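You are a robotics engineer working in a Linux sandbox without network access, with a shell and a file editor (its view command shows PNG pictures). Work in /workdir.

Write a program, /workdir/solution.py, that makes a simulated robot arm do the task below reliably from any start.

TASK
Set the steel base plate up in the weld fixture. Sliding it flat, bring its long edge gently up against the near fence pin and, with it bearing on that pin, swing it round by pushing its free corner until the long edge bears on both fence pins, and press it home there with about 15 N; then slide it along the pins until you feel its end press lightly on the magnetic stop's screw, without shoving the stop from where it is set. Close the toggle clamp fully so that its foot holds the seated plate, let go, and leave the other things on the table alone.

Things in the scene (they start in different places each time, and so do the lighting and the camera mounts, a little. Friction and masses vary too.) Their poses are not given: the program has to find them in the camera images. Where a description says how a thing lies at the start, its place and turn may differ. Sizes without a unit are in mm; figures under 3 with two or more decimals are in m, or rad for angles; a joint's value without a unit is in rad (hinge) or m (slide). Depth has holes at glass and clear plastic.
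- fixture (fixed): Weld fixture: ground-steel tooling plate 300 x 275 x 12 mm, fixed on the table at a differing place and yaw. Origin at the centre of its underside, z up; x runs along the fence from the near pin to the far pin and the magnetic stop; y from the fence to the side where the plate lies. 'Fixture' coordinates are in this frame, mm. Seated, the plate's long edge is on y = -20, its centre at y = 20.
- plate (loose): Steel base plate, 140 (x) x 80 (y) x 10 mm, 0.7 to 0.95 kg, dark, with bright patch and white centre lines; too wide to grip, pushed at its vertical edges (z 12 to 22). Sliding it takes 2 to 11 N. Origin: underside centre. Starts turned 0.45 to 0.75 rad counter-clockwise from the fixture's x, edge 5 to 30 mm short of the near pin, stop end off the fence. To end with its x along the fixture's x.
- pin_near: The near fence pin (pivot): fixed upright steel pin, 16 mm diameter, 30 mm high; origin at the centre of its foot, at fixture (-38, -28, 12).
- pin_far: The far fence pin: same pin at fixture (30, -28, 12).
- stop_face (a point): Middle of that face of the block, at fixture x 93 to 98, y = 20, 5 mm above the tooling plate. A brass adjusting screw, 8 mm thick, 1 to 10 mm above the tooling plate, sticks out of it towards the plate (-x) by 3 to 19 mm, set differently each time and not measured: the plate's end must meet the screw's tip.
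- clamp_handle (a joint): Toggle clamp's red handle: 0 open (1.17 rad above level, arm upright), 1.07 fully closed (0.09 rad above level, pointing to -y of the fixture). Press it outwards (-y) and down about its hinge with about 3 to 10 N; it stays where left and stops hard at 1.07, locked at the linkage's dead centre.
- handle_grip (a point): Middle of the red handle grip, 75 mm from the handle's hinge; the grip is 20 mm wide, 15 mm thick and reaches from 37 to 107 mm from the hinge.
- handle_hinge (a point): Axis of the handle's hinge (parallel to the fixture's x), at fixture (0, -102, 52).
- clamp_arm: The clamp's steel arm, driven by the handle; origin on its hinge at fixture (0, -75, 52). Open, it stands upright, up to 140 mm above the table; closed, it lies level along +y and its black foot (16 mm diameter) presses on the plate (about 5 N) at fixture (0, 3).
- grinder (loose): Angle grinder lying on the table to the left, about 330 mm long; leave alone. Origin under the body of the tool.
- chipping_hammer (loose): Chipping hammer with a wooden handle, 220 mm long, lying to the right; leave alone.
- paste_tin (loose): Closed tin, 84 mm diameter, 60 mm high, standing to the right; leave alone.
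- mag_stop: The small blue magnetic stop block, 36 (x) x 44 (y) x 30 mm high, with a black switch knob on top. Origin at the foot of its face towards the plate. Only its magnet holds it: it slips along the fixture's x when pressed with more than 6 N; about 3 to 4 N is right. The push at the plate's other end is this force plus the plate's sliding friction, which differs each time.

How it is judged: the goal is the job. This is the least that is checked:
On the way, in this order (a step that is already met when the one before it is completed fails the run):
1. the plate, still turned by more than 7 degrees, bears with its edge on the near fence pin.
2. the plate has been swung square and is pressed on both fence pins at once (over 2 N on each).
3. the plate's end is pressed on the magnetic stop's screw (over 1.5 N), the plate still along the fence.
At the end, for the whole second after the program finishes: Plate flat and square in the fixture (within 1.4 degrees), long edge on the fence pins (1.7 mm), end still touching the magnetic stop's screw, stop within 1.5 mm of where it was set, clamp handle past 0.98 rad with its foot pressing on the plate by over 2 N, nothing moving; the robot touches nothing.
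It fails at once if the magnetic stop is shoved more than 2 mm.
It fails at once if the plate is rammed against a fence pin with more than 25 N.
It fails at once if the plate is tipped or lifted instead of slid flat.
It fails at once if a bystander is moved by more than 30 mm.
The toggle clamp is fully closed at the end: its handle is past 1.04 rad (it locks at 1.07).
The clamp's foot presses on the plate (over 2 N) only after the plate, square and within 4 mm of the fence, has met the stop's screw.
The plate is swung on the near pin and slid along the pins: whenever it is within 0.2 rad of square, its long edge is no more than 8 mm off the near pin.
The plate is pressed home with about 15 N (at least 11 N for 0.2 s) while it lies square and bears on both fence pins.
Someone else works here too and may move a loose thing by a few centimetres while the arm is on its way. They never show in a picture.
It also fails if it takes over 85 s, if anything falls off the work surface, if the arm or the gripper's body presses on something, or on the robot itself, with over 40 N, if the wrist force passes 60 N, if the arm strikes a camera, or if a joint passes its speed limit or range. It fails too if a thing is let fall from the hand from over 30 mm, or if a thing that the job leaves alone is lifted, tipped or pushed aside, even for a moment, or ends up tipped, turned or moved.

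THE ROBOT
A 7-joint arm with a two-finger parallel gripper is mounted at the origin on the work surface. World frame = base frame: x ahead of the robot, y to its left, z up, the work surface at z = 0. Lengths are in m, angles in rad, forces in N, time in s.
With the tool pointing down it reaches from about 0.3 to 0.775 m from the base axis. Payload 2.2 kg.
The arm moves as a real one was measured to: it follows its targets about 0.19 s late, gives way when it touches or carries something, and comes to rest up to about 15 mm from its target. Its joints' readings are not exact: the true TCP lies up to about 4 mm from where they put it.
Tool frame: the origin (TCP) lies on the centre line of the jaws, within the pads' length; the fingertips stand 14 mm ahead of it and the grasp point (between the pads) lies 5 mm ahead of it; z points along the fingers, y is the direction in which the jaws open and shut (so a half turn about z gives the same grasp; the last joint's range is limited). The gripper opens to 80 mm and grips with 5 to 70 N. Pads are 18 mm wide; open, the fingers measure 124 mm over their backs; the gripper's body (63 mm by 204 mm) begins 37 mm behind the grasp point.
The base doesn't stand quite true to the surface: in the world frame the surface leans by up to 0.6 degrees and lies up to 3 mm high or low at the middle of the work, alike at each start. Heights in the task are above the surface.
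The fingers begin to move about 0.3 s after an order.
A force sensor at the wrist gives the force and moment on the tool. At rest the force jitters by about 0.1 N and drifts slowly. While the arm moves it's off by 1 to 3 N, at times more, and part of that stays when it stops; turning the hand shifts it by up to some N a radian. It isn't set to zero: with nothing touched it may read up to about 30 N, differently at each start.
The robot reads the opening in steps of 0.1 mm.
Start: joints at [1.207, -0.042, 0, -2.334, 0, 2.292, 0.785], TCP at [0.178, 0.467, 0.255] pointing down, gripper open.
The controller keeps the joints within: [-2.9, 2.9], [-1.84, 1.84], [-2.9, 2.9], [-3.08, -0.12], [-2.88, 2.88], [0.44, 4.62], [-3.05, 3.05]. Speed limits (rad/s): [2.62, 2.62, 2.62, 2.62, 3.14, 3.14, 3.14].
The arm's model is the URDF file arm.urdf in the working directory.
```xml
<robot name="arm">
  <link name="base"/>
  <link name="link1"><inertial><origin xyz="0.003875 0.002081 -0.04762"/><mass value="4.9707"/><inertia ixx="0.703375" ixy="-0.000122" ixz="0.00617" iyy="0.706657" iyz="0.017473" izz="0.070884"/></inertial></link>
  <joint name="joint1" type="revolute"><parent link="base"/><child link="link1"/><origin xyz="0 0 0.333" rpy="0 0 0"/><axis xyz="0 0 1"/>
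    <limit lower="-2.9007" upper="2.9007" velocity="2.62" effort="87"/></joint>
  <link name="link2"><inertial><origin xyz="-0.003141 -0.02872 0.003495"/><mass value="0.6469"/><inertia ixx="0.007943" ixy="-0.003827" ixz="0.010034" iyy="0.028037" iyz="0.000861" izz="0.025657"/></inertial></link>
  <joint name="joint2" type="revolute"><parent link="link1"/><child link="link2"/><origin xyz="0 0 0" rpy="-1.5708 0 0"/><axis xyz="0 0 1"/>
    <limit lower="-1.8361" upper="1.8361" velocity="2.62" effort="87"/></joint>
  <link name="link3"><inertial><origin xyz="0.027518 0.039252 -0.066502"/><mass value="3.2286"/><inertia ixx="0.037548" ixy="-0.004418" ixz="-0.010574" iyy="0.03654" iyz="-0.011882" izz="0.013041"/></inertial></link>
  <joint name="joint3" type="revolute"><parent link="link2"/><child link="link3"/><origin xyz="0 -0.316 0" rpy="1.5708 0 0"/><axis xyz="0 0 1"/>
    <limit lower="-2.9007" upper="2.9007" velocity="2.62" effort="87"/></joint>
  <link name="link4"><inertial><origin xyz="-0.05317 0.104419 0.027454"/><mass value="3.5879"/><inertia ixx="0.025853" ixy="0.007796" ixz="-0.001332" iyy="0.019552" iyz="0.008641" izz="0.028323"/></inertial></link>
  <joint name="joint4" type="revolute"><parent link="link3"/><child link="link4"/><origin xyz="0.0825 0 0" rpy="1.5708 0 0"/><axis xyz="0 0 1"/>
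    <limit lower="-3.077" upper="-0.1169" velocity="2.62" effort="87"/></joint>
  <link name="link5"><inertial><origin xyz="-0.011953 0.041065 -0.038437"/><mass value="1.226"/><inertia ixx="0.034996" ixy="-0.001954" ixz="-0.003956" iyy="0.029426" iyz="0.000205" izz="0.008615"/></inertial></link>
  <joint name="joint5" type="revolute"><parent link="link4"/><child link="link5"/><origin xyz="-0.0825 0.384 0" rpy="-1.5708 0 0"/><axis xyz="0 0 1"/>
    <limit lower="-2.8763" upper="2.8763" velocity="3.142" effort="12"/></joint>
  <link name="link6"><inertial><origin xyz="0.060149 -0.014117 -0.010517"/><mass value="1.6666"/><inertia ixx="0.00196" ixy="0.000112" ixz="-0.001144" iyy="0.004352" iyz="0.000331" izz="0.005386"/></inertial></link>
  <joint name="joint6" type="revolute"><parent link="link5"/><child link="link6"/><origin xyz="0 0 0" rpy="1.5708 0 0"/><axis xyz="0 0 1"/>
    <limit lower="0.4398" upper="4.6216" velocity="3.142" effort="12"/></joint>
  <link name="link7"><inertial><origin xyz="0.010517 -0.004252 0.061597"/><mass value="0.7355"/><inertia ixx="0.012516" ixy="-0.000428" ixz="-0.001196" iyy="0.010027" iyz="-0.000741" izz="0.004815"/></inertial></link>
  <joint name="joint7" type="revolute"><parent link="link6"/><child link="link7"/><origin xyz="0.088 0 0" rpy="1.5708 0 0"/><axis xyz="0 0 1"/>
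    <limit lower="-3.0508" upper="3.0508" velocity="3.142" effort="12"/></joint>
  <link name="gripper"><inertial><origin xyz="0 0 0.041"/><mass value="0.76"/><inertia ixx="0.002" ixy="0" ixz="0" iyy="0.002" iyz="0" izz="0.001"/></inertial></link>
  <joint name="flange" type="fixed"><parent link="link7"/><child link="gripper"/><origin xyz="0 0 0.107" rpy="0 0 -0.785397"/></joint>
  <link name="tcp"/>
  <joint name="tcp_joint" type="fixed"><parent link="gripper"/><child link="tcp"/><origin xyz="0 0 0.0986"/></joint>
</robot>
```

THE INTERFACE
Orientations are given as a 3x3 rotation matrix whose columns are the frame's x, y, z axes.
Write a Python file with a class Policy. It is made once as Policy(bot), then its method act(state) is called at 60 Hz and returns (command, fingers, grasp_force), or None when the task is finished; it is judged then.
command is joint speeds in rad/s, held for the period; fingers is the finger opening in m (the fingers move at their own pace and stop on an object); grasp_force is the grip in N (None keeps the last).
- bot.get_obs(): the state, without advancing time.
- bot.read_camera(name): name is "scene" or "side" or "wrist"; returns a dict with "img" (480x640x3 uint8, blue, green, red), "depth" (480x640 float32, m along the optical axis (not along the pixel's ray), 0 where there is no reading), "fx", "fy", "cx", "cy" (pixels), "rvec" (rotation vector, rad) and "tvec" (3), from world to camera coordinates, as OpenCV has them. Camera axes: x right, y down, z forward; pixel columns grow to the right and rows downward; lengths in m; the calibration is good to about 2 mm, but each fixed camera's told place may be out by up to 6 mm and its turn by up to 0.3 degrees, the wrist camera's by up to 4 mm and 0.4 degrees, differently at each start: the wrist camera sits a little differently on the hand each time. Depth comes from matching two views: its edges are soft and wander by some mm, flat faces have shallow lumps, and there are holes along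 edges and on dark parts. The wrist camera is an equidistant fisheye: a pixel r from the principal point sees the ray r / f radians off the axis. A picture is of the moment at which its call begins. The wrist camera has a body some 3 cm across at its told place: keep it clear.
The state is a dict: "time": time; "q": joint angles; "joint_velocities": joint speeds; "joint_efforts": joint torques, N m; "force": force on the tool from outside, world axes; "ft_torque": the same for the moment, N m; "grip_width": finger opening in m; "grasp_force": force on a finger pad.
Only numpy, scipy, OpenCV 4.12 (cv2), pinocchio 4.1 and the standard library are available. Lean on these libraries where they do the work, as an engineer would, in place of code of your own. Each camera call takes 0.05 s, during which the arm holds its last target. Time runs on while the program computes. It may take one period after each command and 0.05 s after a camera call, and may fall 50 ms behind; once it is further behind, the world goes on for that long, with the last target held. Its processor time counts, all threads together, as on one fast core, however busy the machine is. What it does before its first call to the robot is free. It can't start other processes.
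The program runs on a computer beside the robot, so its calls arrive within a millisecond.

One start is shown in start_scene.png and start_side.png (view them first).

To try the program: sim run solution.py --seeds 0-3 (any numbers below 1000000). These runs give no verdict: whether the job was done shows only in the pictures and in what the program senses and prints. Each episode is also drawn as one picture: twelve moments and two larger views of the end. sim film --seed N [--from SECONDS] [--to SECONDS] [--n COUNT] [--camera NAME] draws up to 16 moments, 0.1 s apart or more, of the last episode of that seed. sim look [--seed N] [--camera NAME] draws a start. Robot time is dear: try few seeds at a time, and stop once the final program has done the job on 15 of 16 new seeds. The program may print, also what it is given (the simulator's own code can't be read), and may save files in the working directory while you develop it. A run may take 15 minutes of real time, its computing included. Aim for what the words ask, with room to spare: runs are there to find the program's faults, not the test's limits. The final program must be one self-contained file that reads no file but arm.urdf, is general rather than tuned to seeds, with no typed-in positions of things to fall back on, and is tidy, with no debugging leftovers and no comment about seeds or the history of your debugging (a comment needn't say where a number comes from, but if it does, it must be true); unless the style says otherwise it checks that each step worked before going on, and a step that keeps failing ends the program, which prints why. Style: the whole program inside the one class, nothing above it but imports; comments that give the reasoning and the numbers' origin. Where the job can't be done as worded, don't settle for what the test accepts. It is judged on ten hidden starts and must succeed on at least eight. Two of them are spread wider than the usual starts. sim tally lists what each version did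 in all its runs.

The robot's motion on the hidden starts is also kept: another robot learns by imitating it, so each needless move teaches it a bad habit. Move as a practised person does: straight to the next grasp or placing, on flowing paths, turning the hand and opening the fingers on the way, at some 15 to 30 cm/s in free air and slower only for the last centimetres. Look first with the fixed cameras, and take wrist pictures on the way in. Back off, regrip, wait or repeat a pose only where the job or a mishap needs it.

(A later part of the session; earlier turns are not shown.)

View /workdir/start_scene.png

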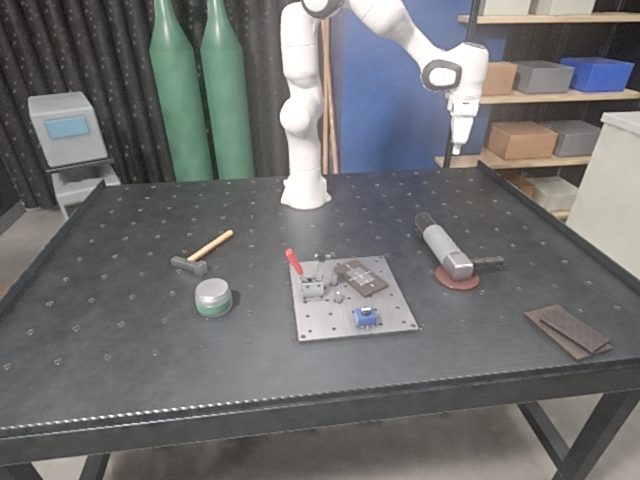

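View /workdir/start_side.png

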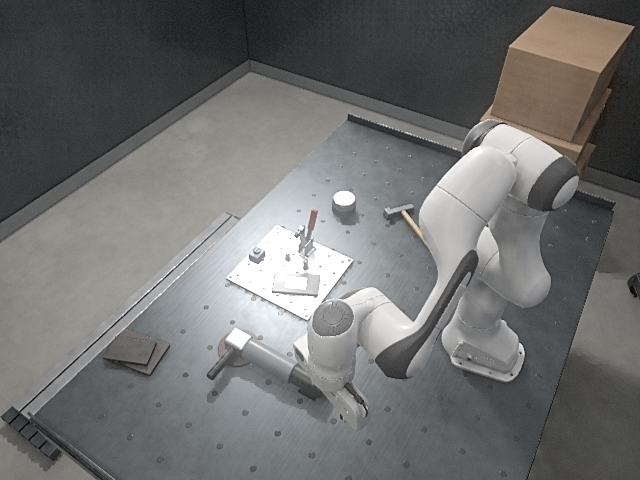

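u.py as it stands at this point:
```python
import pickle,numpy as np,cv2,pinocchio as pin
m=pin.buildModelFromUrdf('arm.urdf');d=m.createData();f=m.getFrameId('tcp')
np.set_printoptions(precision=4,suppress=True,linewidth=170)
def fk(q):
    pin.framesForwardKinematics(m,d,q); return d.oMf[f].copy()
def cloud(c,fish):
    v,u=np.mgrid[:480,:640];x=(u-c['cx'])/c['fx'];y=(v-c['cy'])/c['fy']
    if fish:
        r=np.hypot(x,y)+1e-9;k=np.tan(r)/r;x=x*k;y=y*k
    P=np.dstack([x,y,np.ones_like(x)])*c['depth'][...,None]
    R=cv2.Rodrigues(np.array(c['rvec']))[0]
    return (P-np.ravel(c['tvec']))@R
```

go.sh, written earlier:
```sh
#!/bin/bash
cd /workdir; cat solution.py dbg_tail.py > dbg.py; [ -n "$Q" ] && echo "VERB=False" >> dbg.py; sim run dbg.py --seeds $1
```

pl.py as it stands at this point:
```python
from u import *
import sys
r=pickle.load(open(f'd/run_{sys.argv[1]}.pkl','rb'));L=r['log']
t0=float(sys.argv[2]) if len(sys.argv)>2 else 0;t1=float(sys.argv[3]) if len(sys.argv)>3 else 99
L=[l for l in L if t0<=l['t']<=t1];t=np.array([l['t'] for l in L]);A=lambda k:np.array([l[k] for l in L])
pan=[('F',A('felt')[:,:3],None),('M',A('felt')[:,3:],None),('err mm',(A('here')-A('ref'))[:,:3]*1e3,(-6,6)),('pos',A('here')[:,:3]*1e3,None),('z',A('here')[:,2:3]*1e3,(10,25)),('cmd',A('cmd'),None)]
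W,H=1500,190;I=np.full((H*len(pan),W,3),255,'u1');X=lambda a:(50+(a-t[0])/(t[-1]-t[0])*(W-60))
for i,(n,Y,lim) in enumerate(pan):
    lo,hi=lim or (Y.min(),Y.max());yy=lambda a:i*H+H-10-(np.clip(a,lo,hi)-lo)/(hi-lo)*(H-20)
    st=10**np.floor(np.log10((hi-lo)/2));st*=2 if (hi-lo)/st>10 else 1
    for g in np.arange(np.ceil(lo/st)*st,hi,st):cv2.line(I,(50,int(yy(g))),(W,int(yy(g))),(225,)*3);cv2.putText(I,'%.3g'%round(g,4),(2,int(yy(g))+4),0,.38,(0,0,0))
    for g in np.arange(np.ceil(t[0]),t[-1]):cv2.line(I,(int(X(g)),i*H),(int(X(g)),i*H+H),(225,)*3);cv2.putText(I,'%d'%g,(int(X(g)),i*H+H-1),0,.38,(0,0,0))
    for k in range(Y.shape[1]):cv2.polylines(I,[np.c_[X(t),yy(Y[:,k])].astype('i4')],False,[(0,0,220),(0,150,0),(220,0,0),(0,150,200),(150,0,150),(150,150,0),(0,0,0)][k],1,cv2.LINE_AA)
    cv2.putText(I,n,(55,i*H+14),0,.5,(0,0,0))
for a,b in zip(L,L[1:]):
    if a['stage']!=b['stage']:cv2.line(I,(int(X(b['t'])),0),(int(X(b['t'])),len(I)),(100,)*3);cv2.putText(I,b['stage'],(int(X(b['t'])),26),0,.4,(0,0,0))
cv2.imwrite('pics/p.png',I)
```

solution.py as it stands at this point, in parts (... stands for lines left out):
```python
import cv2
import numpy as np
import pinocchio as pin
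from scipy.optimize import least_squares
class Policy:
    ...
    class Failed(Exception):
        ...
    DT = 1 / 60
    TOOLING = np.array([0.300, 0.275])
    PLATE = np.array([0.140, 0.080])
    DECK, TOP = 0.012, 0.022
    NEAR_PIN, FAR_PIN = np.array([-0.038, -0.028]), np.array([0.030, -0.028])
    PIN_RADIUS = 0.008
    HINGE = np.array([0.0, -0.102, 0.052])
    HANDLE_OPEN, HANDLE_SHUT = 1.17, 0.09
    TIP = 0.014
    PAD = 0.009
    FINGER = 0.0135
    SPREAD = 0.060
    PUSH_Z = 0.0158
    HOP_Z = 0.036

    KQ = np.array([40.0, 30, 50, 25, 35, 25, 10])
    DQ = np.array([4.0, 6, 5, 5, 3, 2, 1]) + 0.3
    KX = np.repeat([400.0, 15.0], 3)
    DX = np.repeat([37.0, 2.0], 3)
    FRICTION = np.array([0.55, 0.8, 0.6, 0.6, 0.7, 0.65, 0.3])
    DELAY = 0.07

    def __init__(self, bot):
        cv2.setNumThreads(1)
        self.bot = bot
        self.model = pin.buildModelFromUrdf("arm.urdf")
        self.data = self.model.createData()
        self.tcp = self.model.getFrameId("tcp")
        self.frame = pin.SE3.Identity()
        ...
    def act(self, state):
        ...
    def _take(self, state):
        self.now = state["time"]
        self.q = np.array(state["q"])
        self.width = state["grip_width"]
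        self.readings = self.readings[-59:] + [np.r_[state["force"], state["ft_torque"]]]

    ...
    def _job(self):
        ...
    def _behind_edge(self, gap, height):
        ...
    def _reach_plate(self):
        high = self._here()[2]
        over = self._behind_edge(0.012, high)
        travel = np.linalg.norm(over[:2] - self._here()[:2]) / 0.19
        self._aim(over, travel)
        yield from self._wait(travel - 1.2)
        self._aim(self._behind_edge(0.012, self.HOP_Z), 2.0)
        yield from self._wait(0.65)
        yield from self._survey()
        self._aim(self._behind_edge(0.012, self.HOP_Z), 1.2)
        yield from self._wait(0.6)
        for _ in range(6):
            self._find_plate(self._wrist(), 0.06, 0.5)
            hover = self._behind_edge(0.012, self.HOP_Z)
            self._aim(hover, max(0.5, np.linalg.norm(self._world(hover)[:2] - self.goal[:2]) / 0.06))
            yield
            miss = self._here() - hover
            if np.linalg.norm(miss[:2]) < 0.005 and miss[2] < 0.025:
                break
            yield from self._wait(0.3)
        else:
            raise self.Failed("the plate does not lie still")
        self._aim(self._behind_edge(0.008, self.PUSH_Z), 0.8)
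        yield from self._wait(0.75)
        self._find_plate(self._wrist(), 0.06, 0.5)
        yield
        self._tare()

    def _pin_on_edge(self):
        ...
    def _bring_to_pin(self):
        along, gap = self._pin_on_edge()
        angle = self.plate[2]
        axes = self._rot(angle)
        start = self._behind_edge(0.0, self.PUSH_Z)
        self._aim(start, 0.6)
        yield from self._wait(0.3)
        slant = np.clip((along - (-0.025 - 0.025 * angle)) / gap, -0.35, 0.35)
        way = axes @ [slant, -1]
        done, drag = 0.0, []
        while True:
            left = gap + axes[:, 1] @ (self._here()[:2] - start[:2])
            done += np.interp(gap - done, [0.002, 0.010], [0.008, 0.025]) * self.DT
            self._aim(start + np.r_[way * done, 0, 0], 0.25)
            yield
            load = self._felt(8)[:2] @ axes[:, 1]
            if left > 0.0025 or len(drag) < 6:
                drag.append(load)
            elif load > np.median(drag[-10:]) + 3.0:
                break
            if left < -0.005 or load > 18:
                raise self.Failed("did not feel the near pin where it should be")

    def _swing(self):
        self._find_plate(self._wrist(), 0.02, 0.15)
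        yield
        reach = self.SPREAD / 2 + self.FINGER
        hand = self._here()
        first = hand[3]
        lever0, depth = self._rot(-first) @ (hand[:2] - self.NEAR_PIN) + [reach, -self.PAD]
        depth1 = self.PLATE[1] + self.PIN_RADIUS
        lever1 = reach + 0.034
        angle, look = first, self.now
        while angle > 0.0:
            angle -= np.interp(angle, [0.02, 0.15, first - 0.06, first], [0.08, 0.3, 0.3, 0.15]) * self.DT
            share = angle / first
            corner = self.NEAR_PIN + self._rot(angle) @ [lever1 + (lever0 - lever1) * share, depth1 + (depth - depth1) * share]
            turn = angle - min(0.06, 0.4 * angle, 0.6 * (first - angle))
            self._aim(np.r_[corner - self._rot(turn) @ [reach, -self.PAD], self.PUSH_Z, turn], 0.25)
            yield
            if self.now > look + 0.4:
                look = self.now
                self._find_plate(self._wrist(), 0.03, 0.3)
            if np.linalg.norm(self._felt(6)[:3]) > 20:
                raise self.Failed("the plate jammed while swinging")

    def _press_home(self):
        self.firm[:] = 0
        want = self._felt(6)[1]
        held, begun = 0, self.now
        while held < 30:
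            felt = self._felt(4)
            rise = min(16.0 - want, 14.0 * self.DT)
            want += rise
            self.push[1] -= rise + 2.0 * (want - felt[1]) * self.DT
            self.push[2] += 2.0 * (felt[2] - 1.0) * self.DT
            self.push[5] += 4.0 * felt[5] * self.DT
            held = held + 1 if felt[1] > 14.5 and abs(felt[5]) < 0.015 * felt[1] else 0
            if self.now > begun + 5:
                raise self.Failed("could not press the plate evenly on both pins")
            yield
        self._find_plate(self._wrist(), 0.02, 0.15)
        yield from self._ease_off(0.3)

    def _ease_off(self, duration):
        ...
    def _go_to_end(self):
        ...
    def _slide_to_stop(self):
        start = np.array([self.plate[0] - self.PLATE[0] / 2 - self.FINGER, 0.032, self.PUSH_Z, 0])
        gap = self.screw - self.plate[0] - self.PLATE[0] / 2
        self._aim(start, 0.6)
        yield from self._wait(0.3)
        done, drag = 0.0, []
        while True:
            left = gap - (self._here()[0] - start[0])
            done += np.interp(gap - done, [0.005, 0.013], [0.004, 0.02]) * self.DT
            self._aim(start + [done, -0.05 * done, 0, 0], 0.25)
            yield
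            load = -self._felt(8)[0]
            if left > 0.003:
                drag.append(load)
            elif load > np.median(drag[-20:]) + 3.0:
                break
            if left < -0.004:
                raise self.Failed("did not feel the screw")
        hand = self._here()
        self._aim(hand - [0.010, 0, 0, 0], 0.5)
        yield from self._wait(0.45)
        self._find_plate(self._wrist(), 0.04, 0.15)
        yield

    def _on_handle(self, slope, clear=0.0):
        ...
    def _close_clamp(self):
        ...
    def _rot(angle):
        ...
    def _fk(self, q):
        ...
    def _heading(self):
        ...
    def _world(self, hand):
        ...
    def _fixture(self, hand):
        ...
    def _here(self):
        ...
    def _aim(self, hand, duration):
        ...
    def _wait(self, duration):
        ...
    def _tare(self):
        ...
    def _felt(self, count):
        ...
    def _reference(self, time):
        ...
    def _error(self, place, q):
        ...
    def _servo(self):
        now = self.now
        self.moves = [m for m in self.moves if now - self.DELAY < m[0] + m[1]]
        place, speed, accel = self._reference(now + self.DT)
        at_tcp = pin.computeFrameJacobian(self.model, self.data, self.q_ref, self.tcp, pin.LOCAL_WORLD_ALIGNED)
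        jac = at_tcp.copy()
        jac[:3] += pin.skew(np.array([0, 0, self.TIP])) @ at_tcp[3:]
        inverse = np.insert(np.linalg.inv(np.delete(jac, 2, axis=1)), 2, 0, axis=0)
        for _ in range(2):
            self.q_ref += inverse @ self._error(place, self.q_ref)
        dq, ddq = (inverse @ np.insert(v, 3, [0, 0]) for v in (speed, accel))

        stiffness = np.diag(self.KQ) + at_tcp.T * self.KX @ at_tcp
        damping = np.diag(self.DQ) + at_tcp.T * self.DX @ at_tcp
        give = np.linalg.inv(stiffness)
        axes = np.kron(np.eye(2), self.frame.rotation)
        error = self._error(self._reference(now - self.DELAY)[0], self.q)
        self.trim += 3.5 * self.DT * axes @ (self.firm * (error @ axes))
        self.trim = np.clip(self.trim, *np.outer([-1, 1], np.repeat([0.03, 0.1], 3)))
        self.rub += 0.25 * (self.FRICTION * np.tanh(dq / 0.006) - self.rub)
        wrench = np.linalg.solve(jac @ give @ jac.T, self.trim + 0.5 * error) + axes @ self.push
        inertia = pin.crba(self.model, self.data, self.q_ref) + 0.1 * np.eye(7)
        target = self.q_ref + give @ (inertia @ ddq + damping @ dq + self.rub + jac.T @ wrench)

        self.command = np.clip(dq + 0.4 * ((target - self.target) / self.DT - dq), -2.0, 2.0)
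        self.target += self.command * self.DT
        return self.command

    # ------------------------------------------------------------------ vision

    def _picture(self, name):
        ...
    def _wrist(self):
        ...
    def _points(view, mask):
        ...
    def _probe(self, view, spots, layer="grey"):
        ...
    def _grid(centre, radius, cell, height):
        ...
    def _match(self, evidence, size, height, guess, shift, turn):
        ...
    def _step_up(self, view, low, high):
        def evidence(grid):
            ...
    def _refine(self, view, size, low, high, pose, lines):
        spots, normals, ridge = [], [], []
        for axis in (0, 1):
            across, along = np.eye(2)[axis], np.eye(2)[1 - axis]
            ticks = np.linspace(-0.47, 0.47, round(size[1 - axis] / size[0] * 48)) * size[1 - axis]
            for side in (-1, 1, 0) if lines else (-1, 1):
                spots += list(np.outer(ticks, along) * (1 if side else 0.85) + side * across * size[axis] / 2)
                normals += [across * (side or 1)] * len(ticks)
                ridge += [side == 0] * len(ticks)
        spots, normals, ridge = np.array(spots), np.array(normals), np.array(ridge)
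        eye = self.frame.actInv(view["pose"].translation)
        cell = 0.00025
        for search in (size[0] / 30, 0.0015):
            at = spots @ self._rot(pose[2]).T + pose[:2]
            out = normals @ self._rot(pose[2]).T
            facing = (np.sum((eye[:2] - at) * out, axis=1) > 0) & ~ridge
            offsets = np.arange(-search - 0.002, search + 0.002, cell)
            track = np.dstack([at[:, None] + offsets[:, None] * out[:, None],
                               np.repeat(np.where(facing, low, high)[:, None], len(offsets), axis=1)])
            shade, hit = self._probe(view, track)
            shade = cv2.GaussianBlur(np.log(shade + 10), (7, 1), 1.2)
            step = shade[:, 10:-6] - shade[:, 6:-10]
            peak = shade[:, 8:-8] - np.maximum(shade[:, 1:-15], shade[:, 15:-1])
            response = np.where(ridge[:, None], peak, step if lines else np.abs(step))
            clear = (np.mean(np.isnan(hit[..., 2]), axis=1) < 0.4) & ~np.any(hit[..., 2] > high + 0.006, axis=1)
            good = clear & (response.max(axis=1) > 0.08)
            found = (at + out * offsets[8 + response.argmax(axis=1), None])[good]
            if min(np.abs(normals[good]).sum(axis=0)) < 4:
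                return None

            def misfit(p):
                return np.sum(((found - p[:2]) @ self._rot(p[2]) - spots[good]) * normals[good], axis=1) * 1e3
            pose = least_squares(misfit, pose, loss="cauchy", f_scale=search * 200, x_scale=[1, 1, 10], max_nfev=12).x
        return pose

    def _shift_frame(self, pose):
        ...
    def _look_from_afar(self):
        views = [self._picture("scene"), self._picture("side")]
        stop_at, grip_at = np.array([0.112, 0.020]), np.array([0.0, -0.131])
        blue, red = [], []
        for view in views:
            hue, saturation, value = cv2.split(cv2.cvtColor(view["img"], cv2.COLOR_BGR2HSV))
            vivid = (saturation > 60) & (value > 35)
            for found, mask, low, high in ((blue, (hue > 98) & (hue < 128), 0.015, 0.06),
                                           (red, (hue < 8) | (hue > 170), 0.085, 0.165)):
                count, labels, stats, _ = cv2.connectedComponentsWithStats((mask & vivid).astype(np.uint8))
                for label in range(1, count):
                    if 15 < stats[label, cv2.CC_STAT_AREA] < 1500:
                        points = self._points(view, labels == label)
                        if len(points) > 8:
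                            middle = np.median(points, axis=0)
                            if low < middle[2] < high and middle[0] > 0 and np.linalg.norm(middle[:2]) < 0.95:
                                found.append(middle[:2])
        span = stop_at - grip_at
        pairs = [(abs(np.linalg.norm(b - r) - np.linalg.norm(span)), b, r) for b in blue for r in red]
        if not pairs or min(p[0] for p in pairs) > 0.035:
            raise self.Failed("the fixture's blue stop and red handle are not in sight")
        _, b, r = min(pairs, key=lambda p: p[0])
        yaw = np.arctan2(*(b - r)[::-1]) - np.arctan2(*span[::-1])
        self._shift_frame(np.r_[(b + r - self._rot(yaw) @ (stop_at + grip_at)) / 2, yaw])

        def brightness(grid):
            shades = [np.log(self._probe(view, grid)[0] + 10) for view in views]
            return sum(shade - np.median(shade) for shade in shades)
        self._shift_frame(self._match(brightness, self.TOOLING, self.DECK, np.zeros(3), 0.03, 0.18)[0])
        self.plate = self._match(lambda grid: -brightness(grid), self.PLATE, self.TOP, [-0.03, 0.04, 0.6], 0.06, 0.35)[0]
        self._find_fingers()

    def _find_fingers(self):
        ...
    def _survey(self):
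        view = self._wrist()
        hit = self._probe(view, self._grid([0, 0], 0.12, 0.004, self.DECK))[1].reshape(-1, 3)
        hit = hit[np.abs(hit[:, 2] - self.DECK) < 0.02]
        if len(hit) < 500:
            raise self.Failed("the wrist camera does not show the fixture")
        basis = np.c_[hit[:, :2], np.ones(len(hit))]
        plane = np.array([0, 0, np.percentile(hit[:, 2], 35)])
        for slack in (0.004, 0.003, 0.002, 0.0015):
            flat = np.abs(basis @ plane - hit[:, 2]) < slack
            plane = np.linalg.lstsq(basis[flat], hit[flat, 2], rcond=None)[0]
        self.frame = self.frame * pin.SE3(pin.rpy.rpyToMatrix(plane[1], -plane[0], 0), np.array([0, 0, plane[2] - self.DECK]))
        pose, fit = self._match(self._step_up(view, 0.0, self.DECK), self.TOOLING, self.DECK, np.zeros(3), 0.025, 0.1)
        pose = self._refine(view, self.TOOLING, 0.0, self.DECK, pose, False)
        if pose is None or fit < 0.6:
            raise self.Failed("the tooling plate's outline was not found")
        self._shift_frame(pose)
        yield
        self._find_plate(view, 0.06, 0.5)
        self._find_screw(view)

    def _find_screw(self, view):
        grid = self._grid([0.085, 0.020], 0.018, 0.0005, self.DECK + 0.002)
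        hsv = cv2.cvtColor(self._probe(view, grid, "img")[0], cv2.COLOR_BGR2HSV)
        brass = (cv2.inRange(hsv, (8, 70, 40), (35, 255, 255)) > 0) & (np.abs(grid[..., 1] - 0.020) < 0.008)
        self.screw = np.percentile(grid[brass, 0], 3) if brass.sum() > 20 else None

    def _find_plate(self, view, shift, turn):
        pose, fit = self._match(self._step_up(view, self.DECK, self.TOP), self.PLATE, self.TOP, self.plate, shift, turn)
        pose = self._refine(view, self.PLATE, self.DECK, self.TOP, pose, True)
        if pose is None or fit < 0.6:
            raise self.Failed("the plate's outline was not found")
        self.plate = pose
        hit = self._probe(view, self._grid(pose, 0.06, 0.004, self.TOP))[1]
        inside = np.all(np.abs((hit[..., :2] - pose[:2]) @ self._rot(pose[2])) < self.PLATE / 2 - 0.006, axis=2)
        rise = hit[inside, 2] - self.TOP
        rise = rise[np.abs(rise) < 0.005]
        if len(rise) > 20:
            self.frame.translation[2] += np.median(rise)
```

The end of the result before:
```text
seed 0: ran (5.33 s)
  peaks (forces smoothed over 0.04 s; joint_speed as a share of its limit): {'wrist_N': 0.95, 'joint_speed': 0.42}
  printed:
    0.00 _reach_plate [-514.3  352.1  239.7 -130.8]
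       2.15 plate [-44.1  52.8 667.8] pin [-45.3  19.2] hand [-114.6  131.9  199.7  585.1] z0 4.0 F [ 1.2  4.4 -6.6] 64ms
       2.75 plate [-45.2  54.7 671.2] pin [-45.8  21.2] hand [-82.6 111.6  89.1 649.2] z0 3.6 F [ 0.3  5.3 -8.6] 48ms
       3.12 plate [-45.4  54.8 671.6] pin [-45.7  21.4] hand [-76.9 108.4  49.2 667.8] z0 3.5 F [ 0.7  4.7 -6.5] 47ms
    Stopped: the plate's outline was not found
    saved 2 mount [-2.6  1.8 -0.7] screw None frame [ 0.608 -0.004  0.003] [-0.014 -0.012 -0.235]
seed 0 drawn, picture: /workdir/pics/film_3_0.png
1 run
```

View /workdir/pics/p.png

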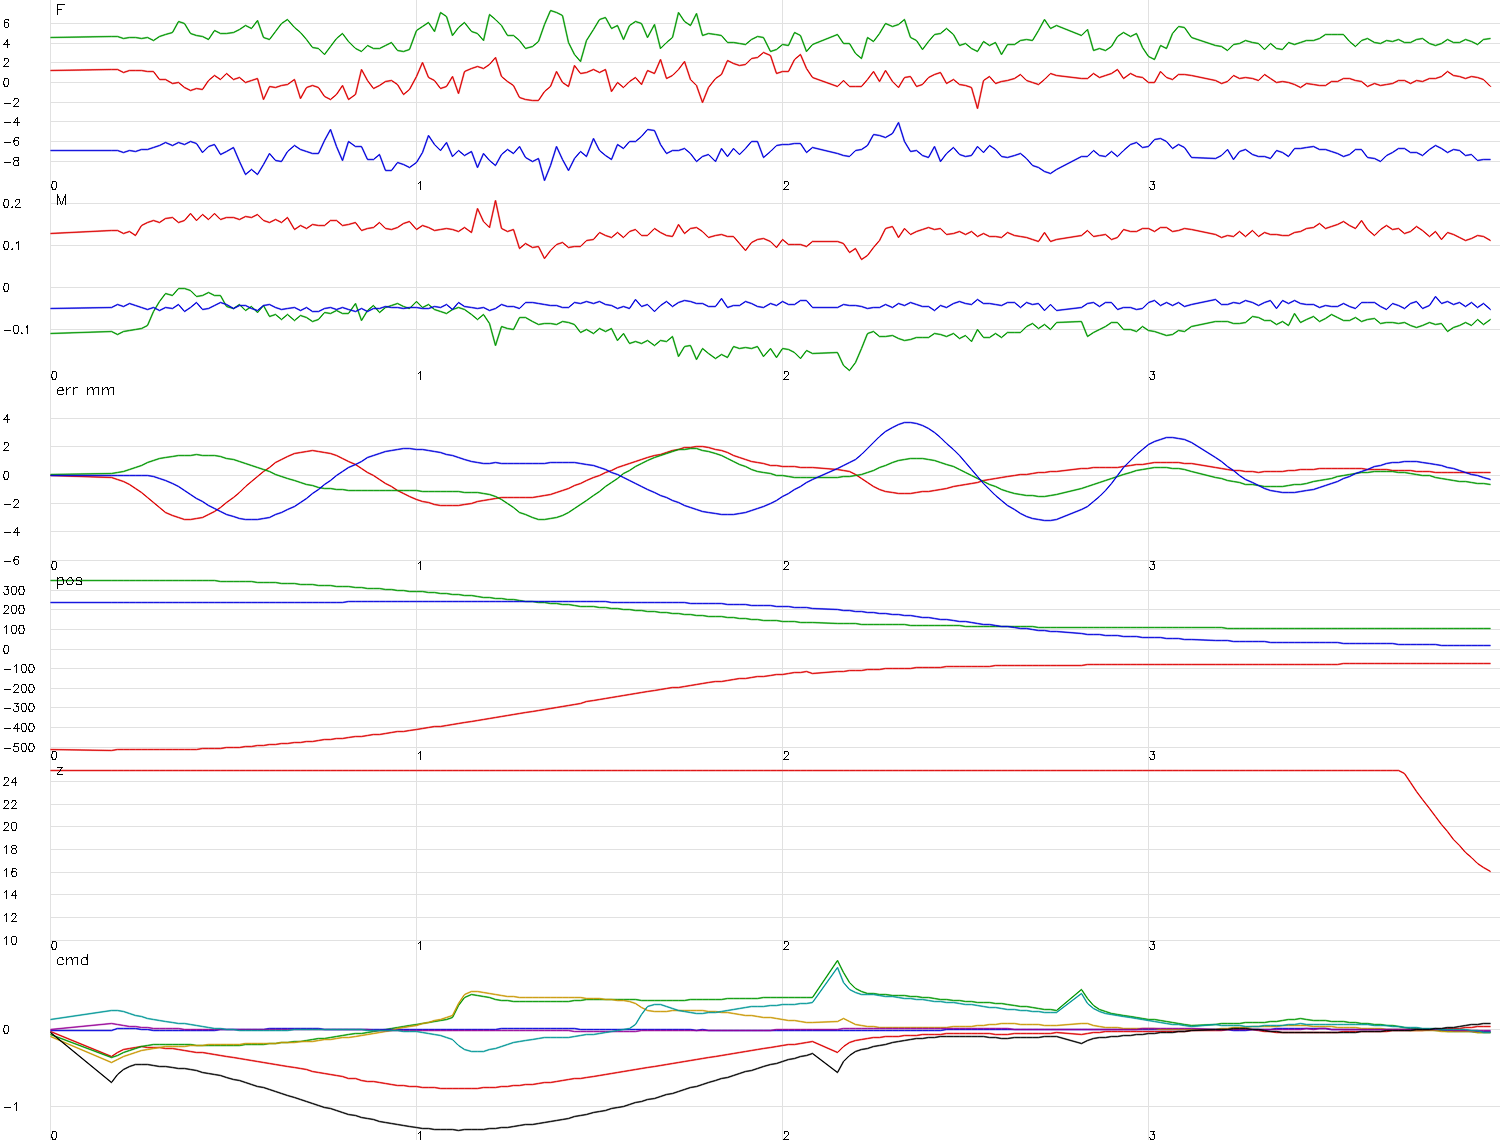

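```bash
cd /workdir; cat > vw.py <<'E'
from u import *
import sys
r=pickle.load(open(f'd/run_{sys.argv[1]}.pkl','rb'));V=r['views']
idx=[int(a) for a in sys.argv[2].split(',')] if len(sys.argv)>2 else list(range(3,len(V)))
print([(i,round(v['t'],2),v['stage']) for i,v in enumerate(V)])
ims=[]
for i in idx:
    v=V[i];I=v['raw']['img'].copy();cv2.putText(I,'%d %.2f %s'%(i,v['t'],v['stage']),(5,15),0,.5,(0,255,255));ims.append(I)
while len(ims)%3:ims.append(ims[0]*0)
cv2.imwrite('pics/v.png',np.vstack([np.hstack(ims[i:i+3]) for i in range(0,len(ims),3)]))
E
python3 vw.py 2
```

View /workdir/pics/v.png

```text
[(0, 0.0, 'init'), (1, 0.0, 'init'), (2, 0.0, 'init'), (3, 2.08, '_reach_plate'), (4, 2.75, '_reach_plate'), (5, 3.12, '_reach_plate'), (6, 3.93, '_reach_plate'), (7, 3.93, 'end')]
```

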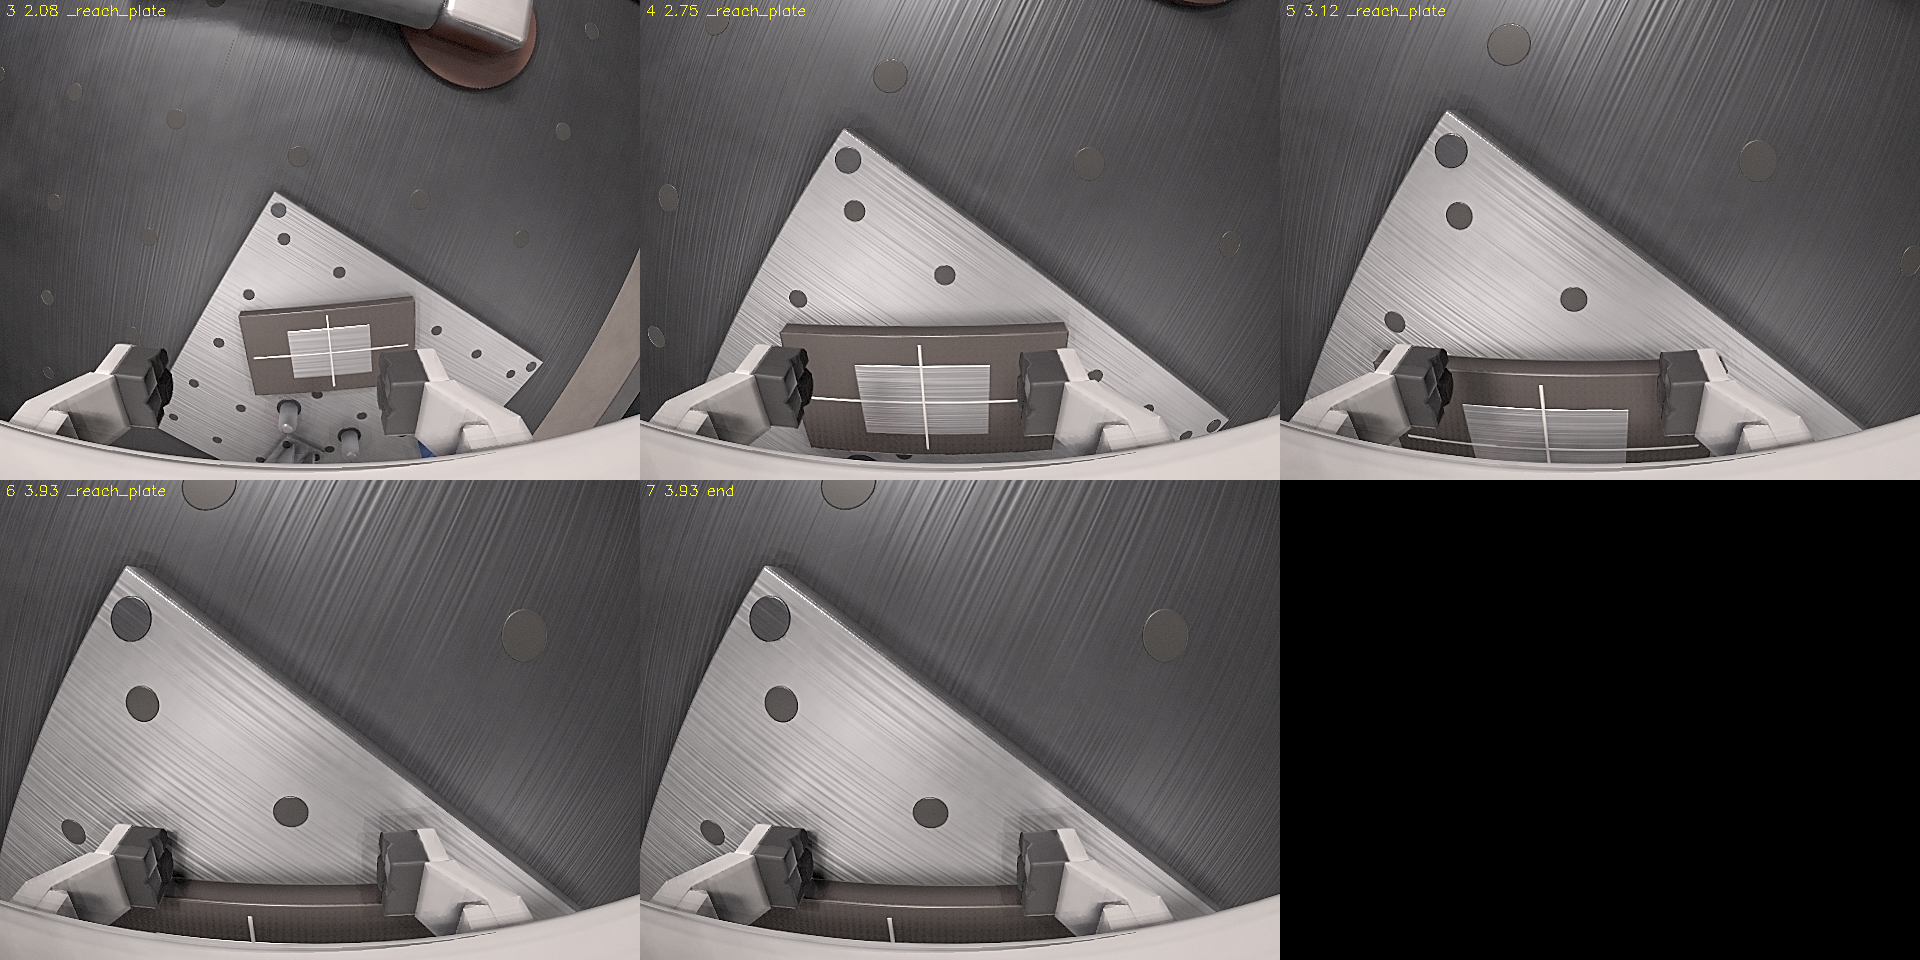

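```bash
cd /workdir; cat > a4.py <<'E'
from u import *
from scipy.optimize import least_squares
from scipy.signal import lfilter, savgol_filter as sg
sets=[]
L=pickle.load(open('d/cap_0.pkl','rb'))['log']
t=np.array([s['time'] for s,_ in L]);t[0]=.15
sets.append((t,np.array([s['q'] for s,_ in L]),np.array([s['joint_velocities'] for s,_ in L]),np.array([s['joint_efforts'] for s,_ in L]),t+1/60,np.array([c for _,c in L])))
L=pickle.load(open('d/run_2.pkl','rb'))['log'][:-1];A=lambda k:np.array([l[k] for l in L]);t=A('t');tg=A('q')[0]+np.cumsum(A('cmd'),0)/60
sets.append((t,A('q'),A('v'),A('tau'),np.r_[t[1:],t[-1]+1/60],tg))
S=[]
for t,q,v,tau,tt,tg in sets:
    g=np.array([pin.computeGeneralizedGravity(m,d,x).copy() for x in q]);J=np.array([pin.computeFrameJacobian(m,d,x,f,pin.LOCAL_WORLD_ALIGNED).copy() for x in q])
    tf=np.arange(0,t[-1],.002);S.append((t,q,v,tau-g,J,tf,np.array([np.interp(tf,tt,tg[:,j]) for j in range(7)]).T))
def res(p):
  out=[]
  for t,q,v,y,J,tf,G in S:
    a=np.exp(-.002/abs(p[26]));G=G[0]+lfilter([1-a],[1,-a],G-G[0],axis=0)
    e=np.array([np.interp(t-p[0],tf,G[:,j]) for j in range(7)]).T-q
    Kx=np.r_[[p[15]]*3,[p[16]]*3];Dx=np.r_[[p[17]]*3,[p[18]]*3]
    u=p[1:8]*e-p[8:15]*v+np.einsum('nij,ni->nj',J,Kx*np.einsum('nij,nj->ni',J,e)-Dx*np.einsum('nij,nj->ni',J,v))
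    out.append(u+p[19:26]-y)
  return np.vstack(out).ravel()
p=least_squares(res,np.r_[.03,40,30,50,25,35,25,10,4,6,5,5,3,2,1,400,15,37,2,np.zeros(7),.02],loss='soft_l1',f_scale=.05).x
print(p,res(p).reshape(-1,7).std(0))
Y=[];V=[];AA=[]
for t,q,v,tau,tt,tg in sets:
    a=np.gradient(sg(v,7,2,axis=0),t,axis=0);Y.append(tau-np.array([pin.rnea(m,d,*x).copy() for x in zip(q,v,a)]));V.append(v);AA.append(a)
y,v,a=map(np.vstack,(Y,V,AA))
for j in range(7):
    s=abs(v[:,j])>.01
    A=np.c_[np.sign(v[s,j]),v[s,j],a[s,j],np.ones(s.sum())];w=np.linalg.lstsq(A,y[s,j],rcond=None)[0];print(j,w,np.std(A@w-y[s,j]))
E
python3 a4.py
```

```text
[  0.0605  39.3974  39.1937  52.8898  15.862   29.7356  26.454   10.2472   5.7051   7.4543   7.0585   4.078    3.1852   3.1196   1.3076 344.0905  14.5719  32.1158
   1.9755   0.0157  -0.1046  -0.0137   0.087    0.1069  -0.1541   0.0139   0.    ] [0.1025 0.0621 0.1054 0.128  0.0828 0.1436 0.0233]
0 [ 0.308   0.3145  0.1933 -0.308 ] 0.11532741119809943
1 [ 0.9304  0.0529  0.12   -0.8804] 0.14599880933739218
2 [ 0.3404  0.6421  0.0975 -0.3404] 0.031297710736213055
3 [0.5532 0.6047 0.1239 0.8115] 0.10598370023195336
4 [ 0.7306 -0.187   0.2066  0.1148] 0.05029901146593744
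5 [ 0.7663 -0.012   0.0474  0.0376] 0.032150592516645406
6 [0.3262 0.0399 0.041  0.012 ] 0.019567050615452698
```

```bash
cd /workdir; python3 - <<'E'
s=open('solution.py').read()
s=s.replace('''        error = self._error(self._reference(now - self.DELAY)[0], self.q)
        self.trim += 3.5 * self.DT''','''        due, pace, _ = self._reference(now - self.DELAY)
        error = self._error(due, self.q)
        lag = np.insert(pace, 3, [0, 0]) - jac @ self.dq
        self.trim += self.KI * self.DT''')
s=s.replace("self.trim + 0.5 * error)","self.trim + self.KP * error + self.KD * lag)")
s=s.replace("    DELAY = 0.07\n","    DELAY = 0.07\n    KP, KI, KD = 0.5, 3.5, 0.1\n")
s=s.replace('''        self.width = state''','''        self.dq = np.array(state["joint_velocities"])
        self.width = state''')
s=s.replace('''        self.command = np.clip(dq + 0.4 * ((target - self.target) / self.DT - dq), -2.0, 2.0)''','''        self.command = np.clip(dq + self.G * ((target - self.target) / self.DT - dq), -2.0, 2.0)''').replace("    DELAY = 0.07\n","    DELAY = 0.07\n    G = 0.4\n")
open('solution.py','w').write(s)
E
cat > off2.py <<'E'
from u import *
from solution import Policy
from multiprocessing import Pool
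r=pickle.load(open('d/cap_0.pkl','rb'))
class Bot:
    def get_obs(s): return r['log'][0][0]
def run(a):
    kp,ki,kd,G,nd=a
    q=np.array(r['log'][0][0]['q']);v=np.zeros(7);tg=q.copy();hist=[q.copy()]*nd
    p=Policy(Bot());p.KP,p.KI,p.KD,p.G=kp,ki,kd,G;p.frame.translation=np.array([.6,0,0.])
    def job():
        p._aim([-.08,.07,.23,.6],2.6);yield from p._wait(1.6);p._aim([-.08,.07,.016,.6],2);yield from p._wait(2.2)
        p._aim([0,.07,.016,0],2.5);yield from p._wait(3);p._aim([0,.07,.036,0],.5);yield from p._wait(.2);p._aim([-.1,.03,.036,0],1.1);yield from p._wait(.8);p._aim([-.1,.03,.016,0],.6);yield from p._wait(.7);p._aim([-.08,.03,.016,0],2);yield from p._wait(2)
    p.job=job();t=0;E=[];C=[]
    fr=np.array([.6,.93,.65,.6,.73,.77,.33]);bias=np.array([0,-.88,0,.8,.1,.04,0]);m.armature[:]=[.19,.15,.1,.12,.1,.05,.04];KX=np.repeat([340,15],3);DX=np.repeat([32,2],3)
    while 1:
        o=p.act(dict(time=t,q=q,joint_velocities=v+np.random.randn(7)*7e-4,grip_width=.06,force=np.zeros(3),ft_torque=np.zeros(3)))
        if o is None:break
        E.append((p._here()-p._fixture(p._reference(t-.07)[0]))*1e3);C.append(o[0])
        for _ in range(4):
            tg=tg+o[0]/240;hist=hist[1:]+[tg];J=pin.computeFrameJacobian(m,d,q,f,pin.LOCAL_WORLD_ALIGNED);M=pin.crba(m,d,q).copy()
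            for _ in range(4):
                e=hist[0]-q
                tau=p.KQ*e-p.DQ*v+J.T@(KX*(J@e)-DX*(J@v))-bias-fr*np.tanh(v/.004)
                v=v+np.linalg.solve(M+np.diag(fr/.004/np.cosh(np.clip(v/.004,-20,20))**2)/960,tau)/960;q=q+v/960
        t+=1/60
    E=np.array(E);return a,E[:210].std(0).round(2),E[210:].std(0).round(2),abs(E[210:]).max(0).round(1),np.diff(C,axis=0).std().round(4)
for x in Pool(4).map(run,[(kp,ki,kd,G,nd) for kp,ki,kd,G in[(.5,3.5,0,.4),(0,2.5,0,.4),(.5,3.5,.1,.4),(.5,3.5,.1,.7),(.3,3,.06,.7),(0,3,.06,.7),(.3,3,.12,.7),(.3,3,.18,.7)] for nd in(15,20)]):print(*x)
E
OMP_NUM_THREADS=1 python3 off2.py
```

```text
(0.5, 3.5, 0, 0.4, 15) [1.05 1.82 1.58 2.61] [0.62 0.28 0.93 1.48] [2.6 1.  3.  6.5] 0.0127
(0.5, 3.5, 0, 0.4, 20) [2.15 1.4  2.17 1.19] [0.99 0.52 1.84 0.91] [3.7 1.9 5.1 2.1] 0.0129
(0, 2.5, 0, 0.4, 15) [1.47 2.84 2.24 4.12] [0.82 0.48 0.77 2.6 ] [3.  1.3 3.3 9.5] 0.0128
(0, 2.5, 0, 0.4, 20) [3.14 2.19 2.54 1.49] [1.41 0.78 1.59 1.7 ] [4.4 2.2 4.7 3.5] 0.013
(0.5, 3.5, 0.1, 0.4, 15) [0.68 1.52 1.13 2.73] [0.45 0.25 0.6  1.47] [1.5 0.7 2.3 5.3] 0.0136
(0.5, 3.5, 0.1, 0.4, 20) [1.47 0.99 1.34 1.16] [0.78 0.41 1.05 0.81] [2.3 1.5 3.7 1.5] 0.0138
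(0.5, 3.5, 0.1, 0.7, 15) [0.52 1.23 1.05 2.93] [0.26 0.17 0.4  1.22] [1.  0.5 1.6 3.8] 0.0184
(0.5, 3.5, 0.1, 0.7, 20) [1.13 0.65 1.19 1.63] [0.54 0.31 0.7  0.76] [2.  1.1 2.8 1.8] 0.0187
(0.3, 3, 0.06, 0.7, 15) [0.59 1.59 1.31 3.43] [0.32 0.22 0.47 1.56] [1.1 0.6 1.7 4.9] 0.0169
(0.3, 3, 0.06, 0.7, 20) [1.51 0.88 1.46 1.85] [0.64 0.39 0.82 0.89] [2.  1.4 3.1 1.9] 0.0169
(0, 3, 0.06, 0.7, 15) [0.7  1.89 1.78 4.05] [0.38 0.34 0.57 2.04] [1.3 1.  1.9 6.2] 0.0169
(0, 3, 0.06, 0.7, 20) [1.92 1.15 1.84 2.22] [0.82 0.53 1.04 1.17] [2.5 1.5 3.2 2.1] 0.0169
(0.3, 3, 0.12, 0.7, 15) [0.58 1.4  1.17 3.53] [0.29 0.23 0.46 1.59] [1.  0.7 1.6 4.7] 0.0213
(0.3, 3, 0.12, 0.7, 20) [1.19 0.7  1.23 1.87] [0.65 0.34 0.73 0.92] [2.7 1.1 2.8 2.4] 0.0242
(0.3, 3, 0.18, 0.7, 15) [1.44 1.15 1.09 4.26] [1.92 0.26 0.89 1.7 ] [4.4 0.7 2.1 9.5] 0.3799
(0.3, 3, 0.18, 0.7, 20) [2.32 0.78 1.39 7.41] [3.87 0.52 1.65 3.57] [ 8.   1.5  3.8 13.2] 0.399
```

```bash
cd /workdir; python3 - <<'E'
s=open('solution.py').read()
def rep(a,b):
    global s
    assert a in s,a
    s=s.replace(a,b)
rep("G = 0.4","G = 0.7");rep("0.5, 3.5, 0.1","0.5, 3.5, 0.08")
rep('''        self._aim(over, travel)
        yield from self._wait(travel - 1.2)
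        self._aim(self._behind_edge(0.012, self.HOP_Z), 2.0)
        yield from self._wait(0.65)
        yield from self._survey()
        self._aim(self._behind_edge(0.012, self.HOP_Z), 1.2)
        yield from self._wait(0.6)
''','''        self._aim(np.r_[over[:3], 0], travel)
        yield from self._wait(travel - 1.0)
        self._aim(self._behind_edge(0.012, self.HOP_Z), 1.9)
        yield from self._wait(0.4)
        yield from self._survey()
        self._aim(self._behind_edge(0.012, self.HOP_Z), 1.2)
        yield from self._wait(0.65)
''')
rep('''        self._find_plate(self._wrist(), 0.06, 0.5)
        yield
        self._tare()''','''        self._track_plate(self.plate)
        yield
        self._tare()''')
rep('''            self._find_plate(self._wrist(), 0.06, 0.5)''','''            self._find_plate(self._wrist())''')
rep("self._find_plate(view, 0.06, 0.5)","self._find_plate(view)")
rep('''            if left < -0.005 or load > 18:
                raise self.Failed("did not feel the near pin where it should be")
''','''            if left < -0.005 or load > 18:
                raise self.Failed("did not feel the near pin where it should be")
        self._track_plate(self.plate + np.r_[self._here()[:2] - start[:2], 0])
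''')
rep('''        self._find_plate(self._wrist(), 0.02, 0.15)
        yield
        reach''','''        reach''')
rep('''                self._find_plate(self._wrist(), 0.03, 0.3)
''','''                self._track_plate(self._on_pin(reach))
''')
rep('''    def _swing(self):''','''    def _on_pin(self, reach):
        hand = self._here()
        arm = hand[:2] + self._rot(hand[3]) @ [reach, -self.PAD] - self.NEAR_PIN
        angle = np.arctan2(arm[1], arm[0]) - np.arcsin((self.PLATE[1] + self.PIN_RADIUS) / np.linalg.norm(arm))
        along = self._pin_on_edge()[0]
        return np.r_[self.NEAR_PIN + self._rot(angle) @ [-along, self.PLATE[1] / 2 + self.PIN_RADIUS], angle]

    def _swing(self):''')
rep('''        self._find_plate(self._wrist(), 0.02, 0.15)
        yield from self._ease''','''        self._track_plate([self.plate[0], 0.020, 0.0])
        yield from self._ease''')
rep("self._find_plate(self._wrist(), 0.02, 0.15)","self._track_plate(self.plate)")
rep("self._find_plate(self._wrist(), 0.04, 0.15)","self._track_plate(self.plate + [hand[0] - start[0], 0, 0])")
rep('''    def _find_plate(self, view, shift, turn):
        pose, fit = self._match(self._step_up(view, self.DECK, self.TOP), self.PLATE, self.TOP, self.plate, shift, turn)
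        pose = self._refine(view, self.PLATE, self.DECK, self.TOP, pose, True)
        if pose is None or fit < 0.6:
''','''    def _find_plate(self, view):
        pose, fit = self._match(self._step_up(view, self.DECK, self.TOP), self.PLATE, self.TOP, self.plate, 0.06, 0.42)
        if fit < 0.6:
            raise self.Failed("the plate was not found")
        self._track_plate(pose, view)

    def _track_plate(self, guess, view=None):
        view = view or self._wrist()
        pose = self._refine(view, self.PLATE, self.DECK, self.TOP, np.array(guess), True)
        if pose is None:
''')
rep("for search in (size[0] / 30, 0.0015):","for search in (0.008, 0.0015):")
rep("size[0] * 48)","size[0] * 70)")
rep('''        self.plate = self._match(lambda''','''        self._take(self.bot.get_obs())
        self.plate = self._match(lambda''')
rep('''        self._find_fingers()
''','''        self._find_fingers()
        self._take(self.bot.get_obs())
''')
rep('''        self._take(self.bot.get_obs())
        self.plate = self._match(lambda''','''        self.plate = self._match(lambda''')
open('solution.py','w').write(s)
s=open('dbg_tail.py').read().replace('_find_plate','_track_plate');open('dbg_tail.py','w').write(s)
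E
./go.sh 0; python3 pl.py 3 3; python3 vw.py 3 3,4,6,8,10,12,13,14,15
```

View /workdir/pics/p.png

```text
seed 0: ran (8.03 s)
  peaks (forces smoothed over 0.04 s; joint_speed as a share of its limit): {'wrist_N': 20.85, 'joint_speed': 0.29}
  printed:
    0.15 _reach_plate [-514.3  352.1  239.7 -130.7]
       2.25 plate [-43.9  52.9 668.9] pin [-45.5  19.2] hand [-121.8  135.1  225.    33.1] z0 3.5 F [ 0.7  4.5 -6.3] 12ms
       2.90 plate [-44.7  53.7 669.2] pin [-45.4  20.2] hand [-81.  111.1 118.2 397. ] z0 3.2 F [ 1.2  4.2 -6.5] 16ms
       3.27 plate [-44.8  54.2 672. ] pin [-45.8  20.5] hand [-76.9 106.3  59.  595.3] z0 3.2 F [ 0.5  3.6 -7.1] 15ms
       4.08 plate [-45.   54.7 673.9] pin [-46.2  21. ] hand [-73.7 103.3  16.5 672.6] z0 3.0 F [-0.1  4.5 -7. ] 28ms
    4.15 _bring_to_pin [-73.8 103.4  16.  672.7]
    Stopped: did not feel the near pin where it should be
    saved 3 mount [-2.6  1.8 -0.7] screw 0.078 frame [ 0.608 -0.003  0.003] [-0.011 -0.011 -0.236]
seed 0 drawn, picture: /workdir/pics/film_4_0.png
1 run
[(0, 0.0, 'init'), (1, 0.0, 'init'), (2, 0.0, 'init'), (3, 2.18, '_reach_plate'), (4, 2.9, '_reach_plate'), (5, 3.27, '_reach_plate'), (6, 4.08, '_reach_plate'), (7, 6.68, 'end')]
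Traceback (most recent call last):
  File "/workdir/vw.py", line 8, in <module>
    v=V[i];I=v['raw']['img'].copy();cv2.putText(I,'%d %.2f %s'%(i,v['t'],v['stage']),(5,15),0,.5,(0,255,255));ims.append(I)
      ~^^^
IndexError: list index out of range
```

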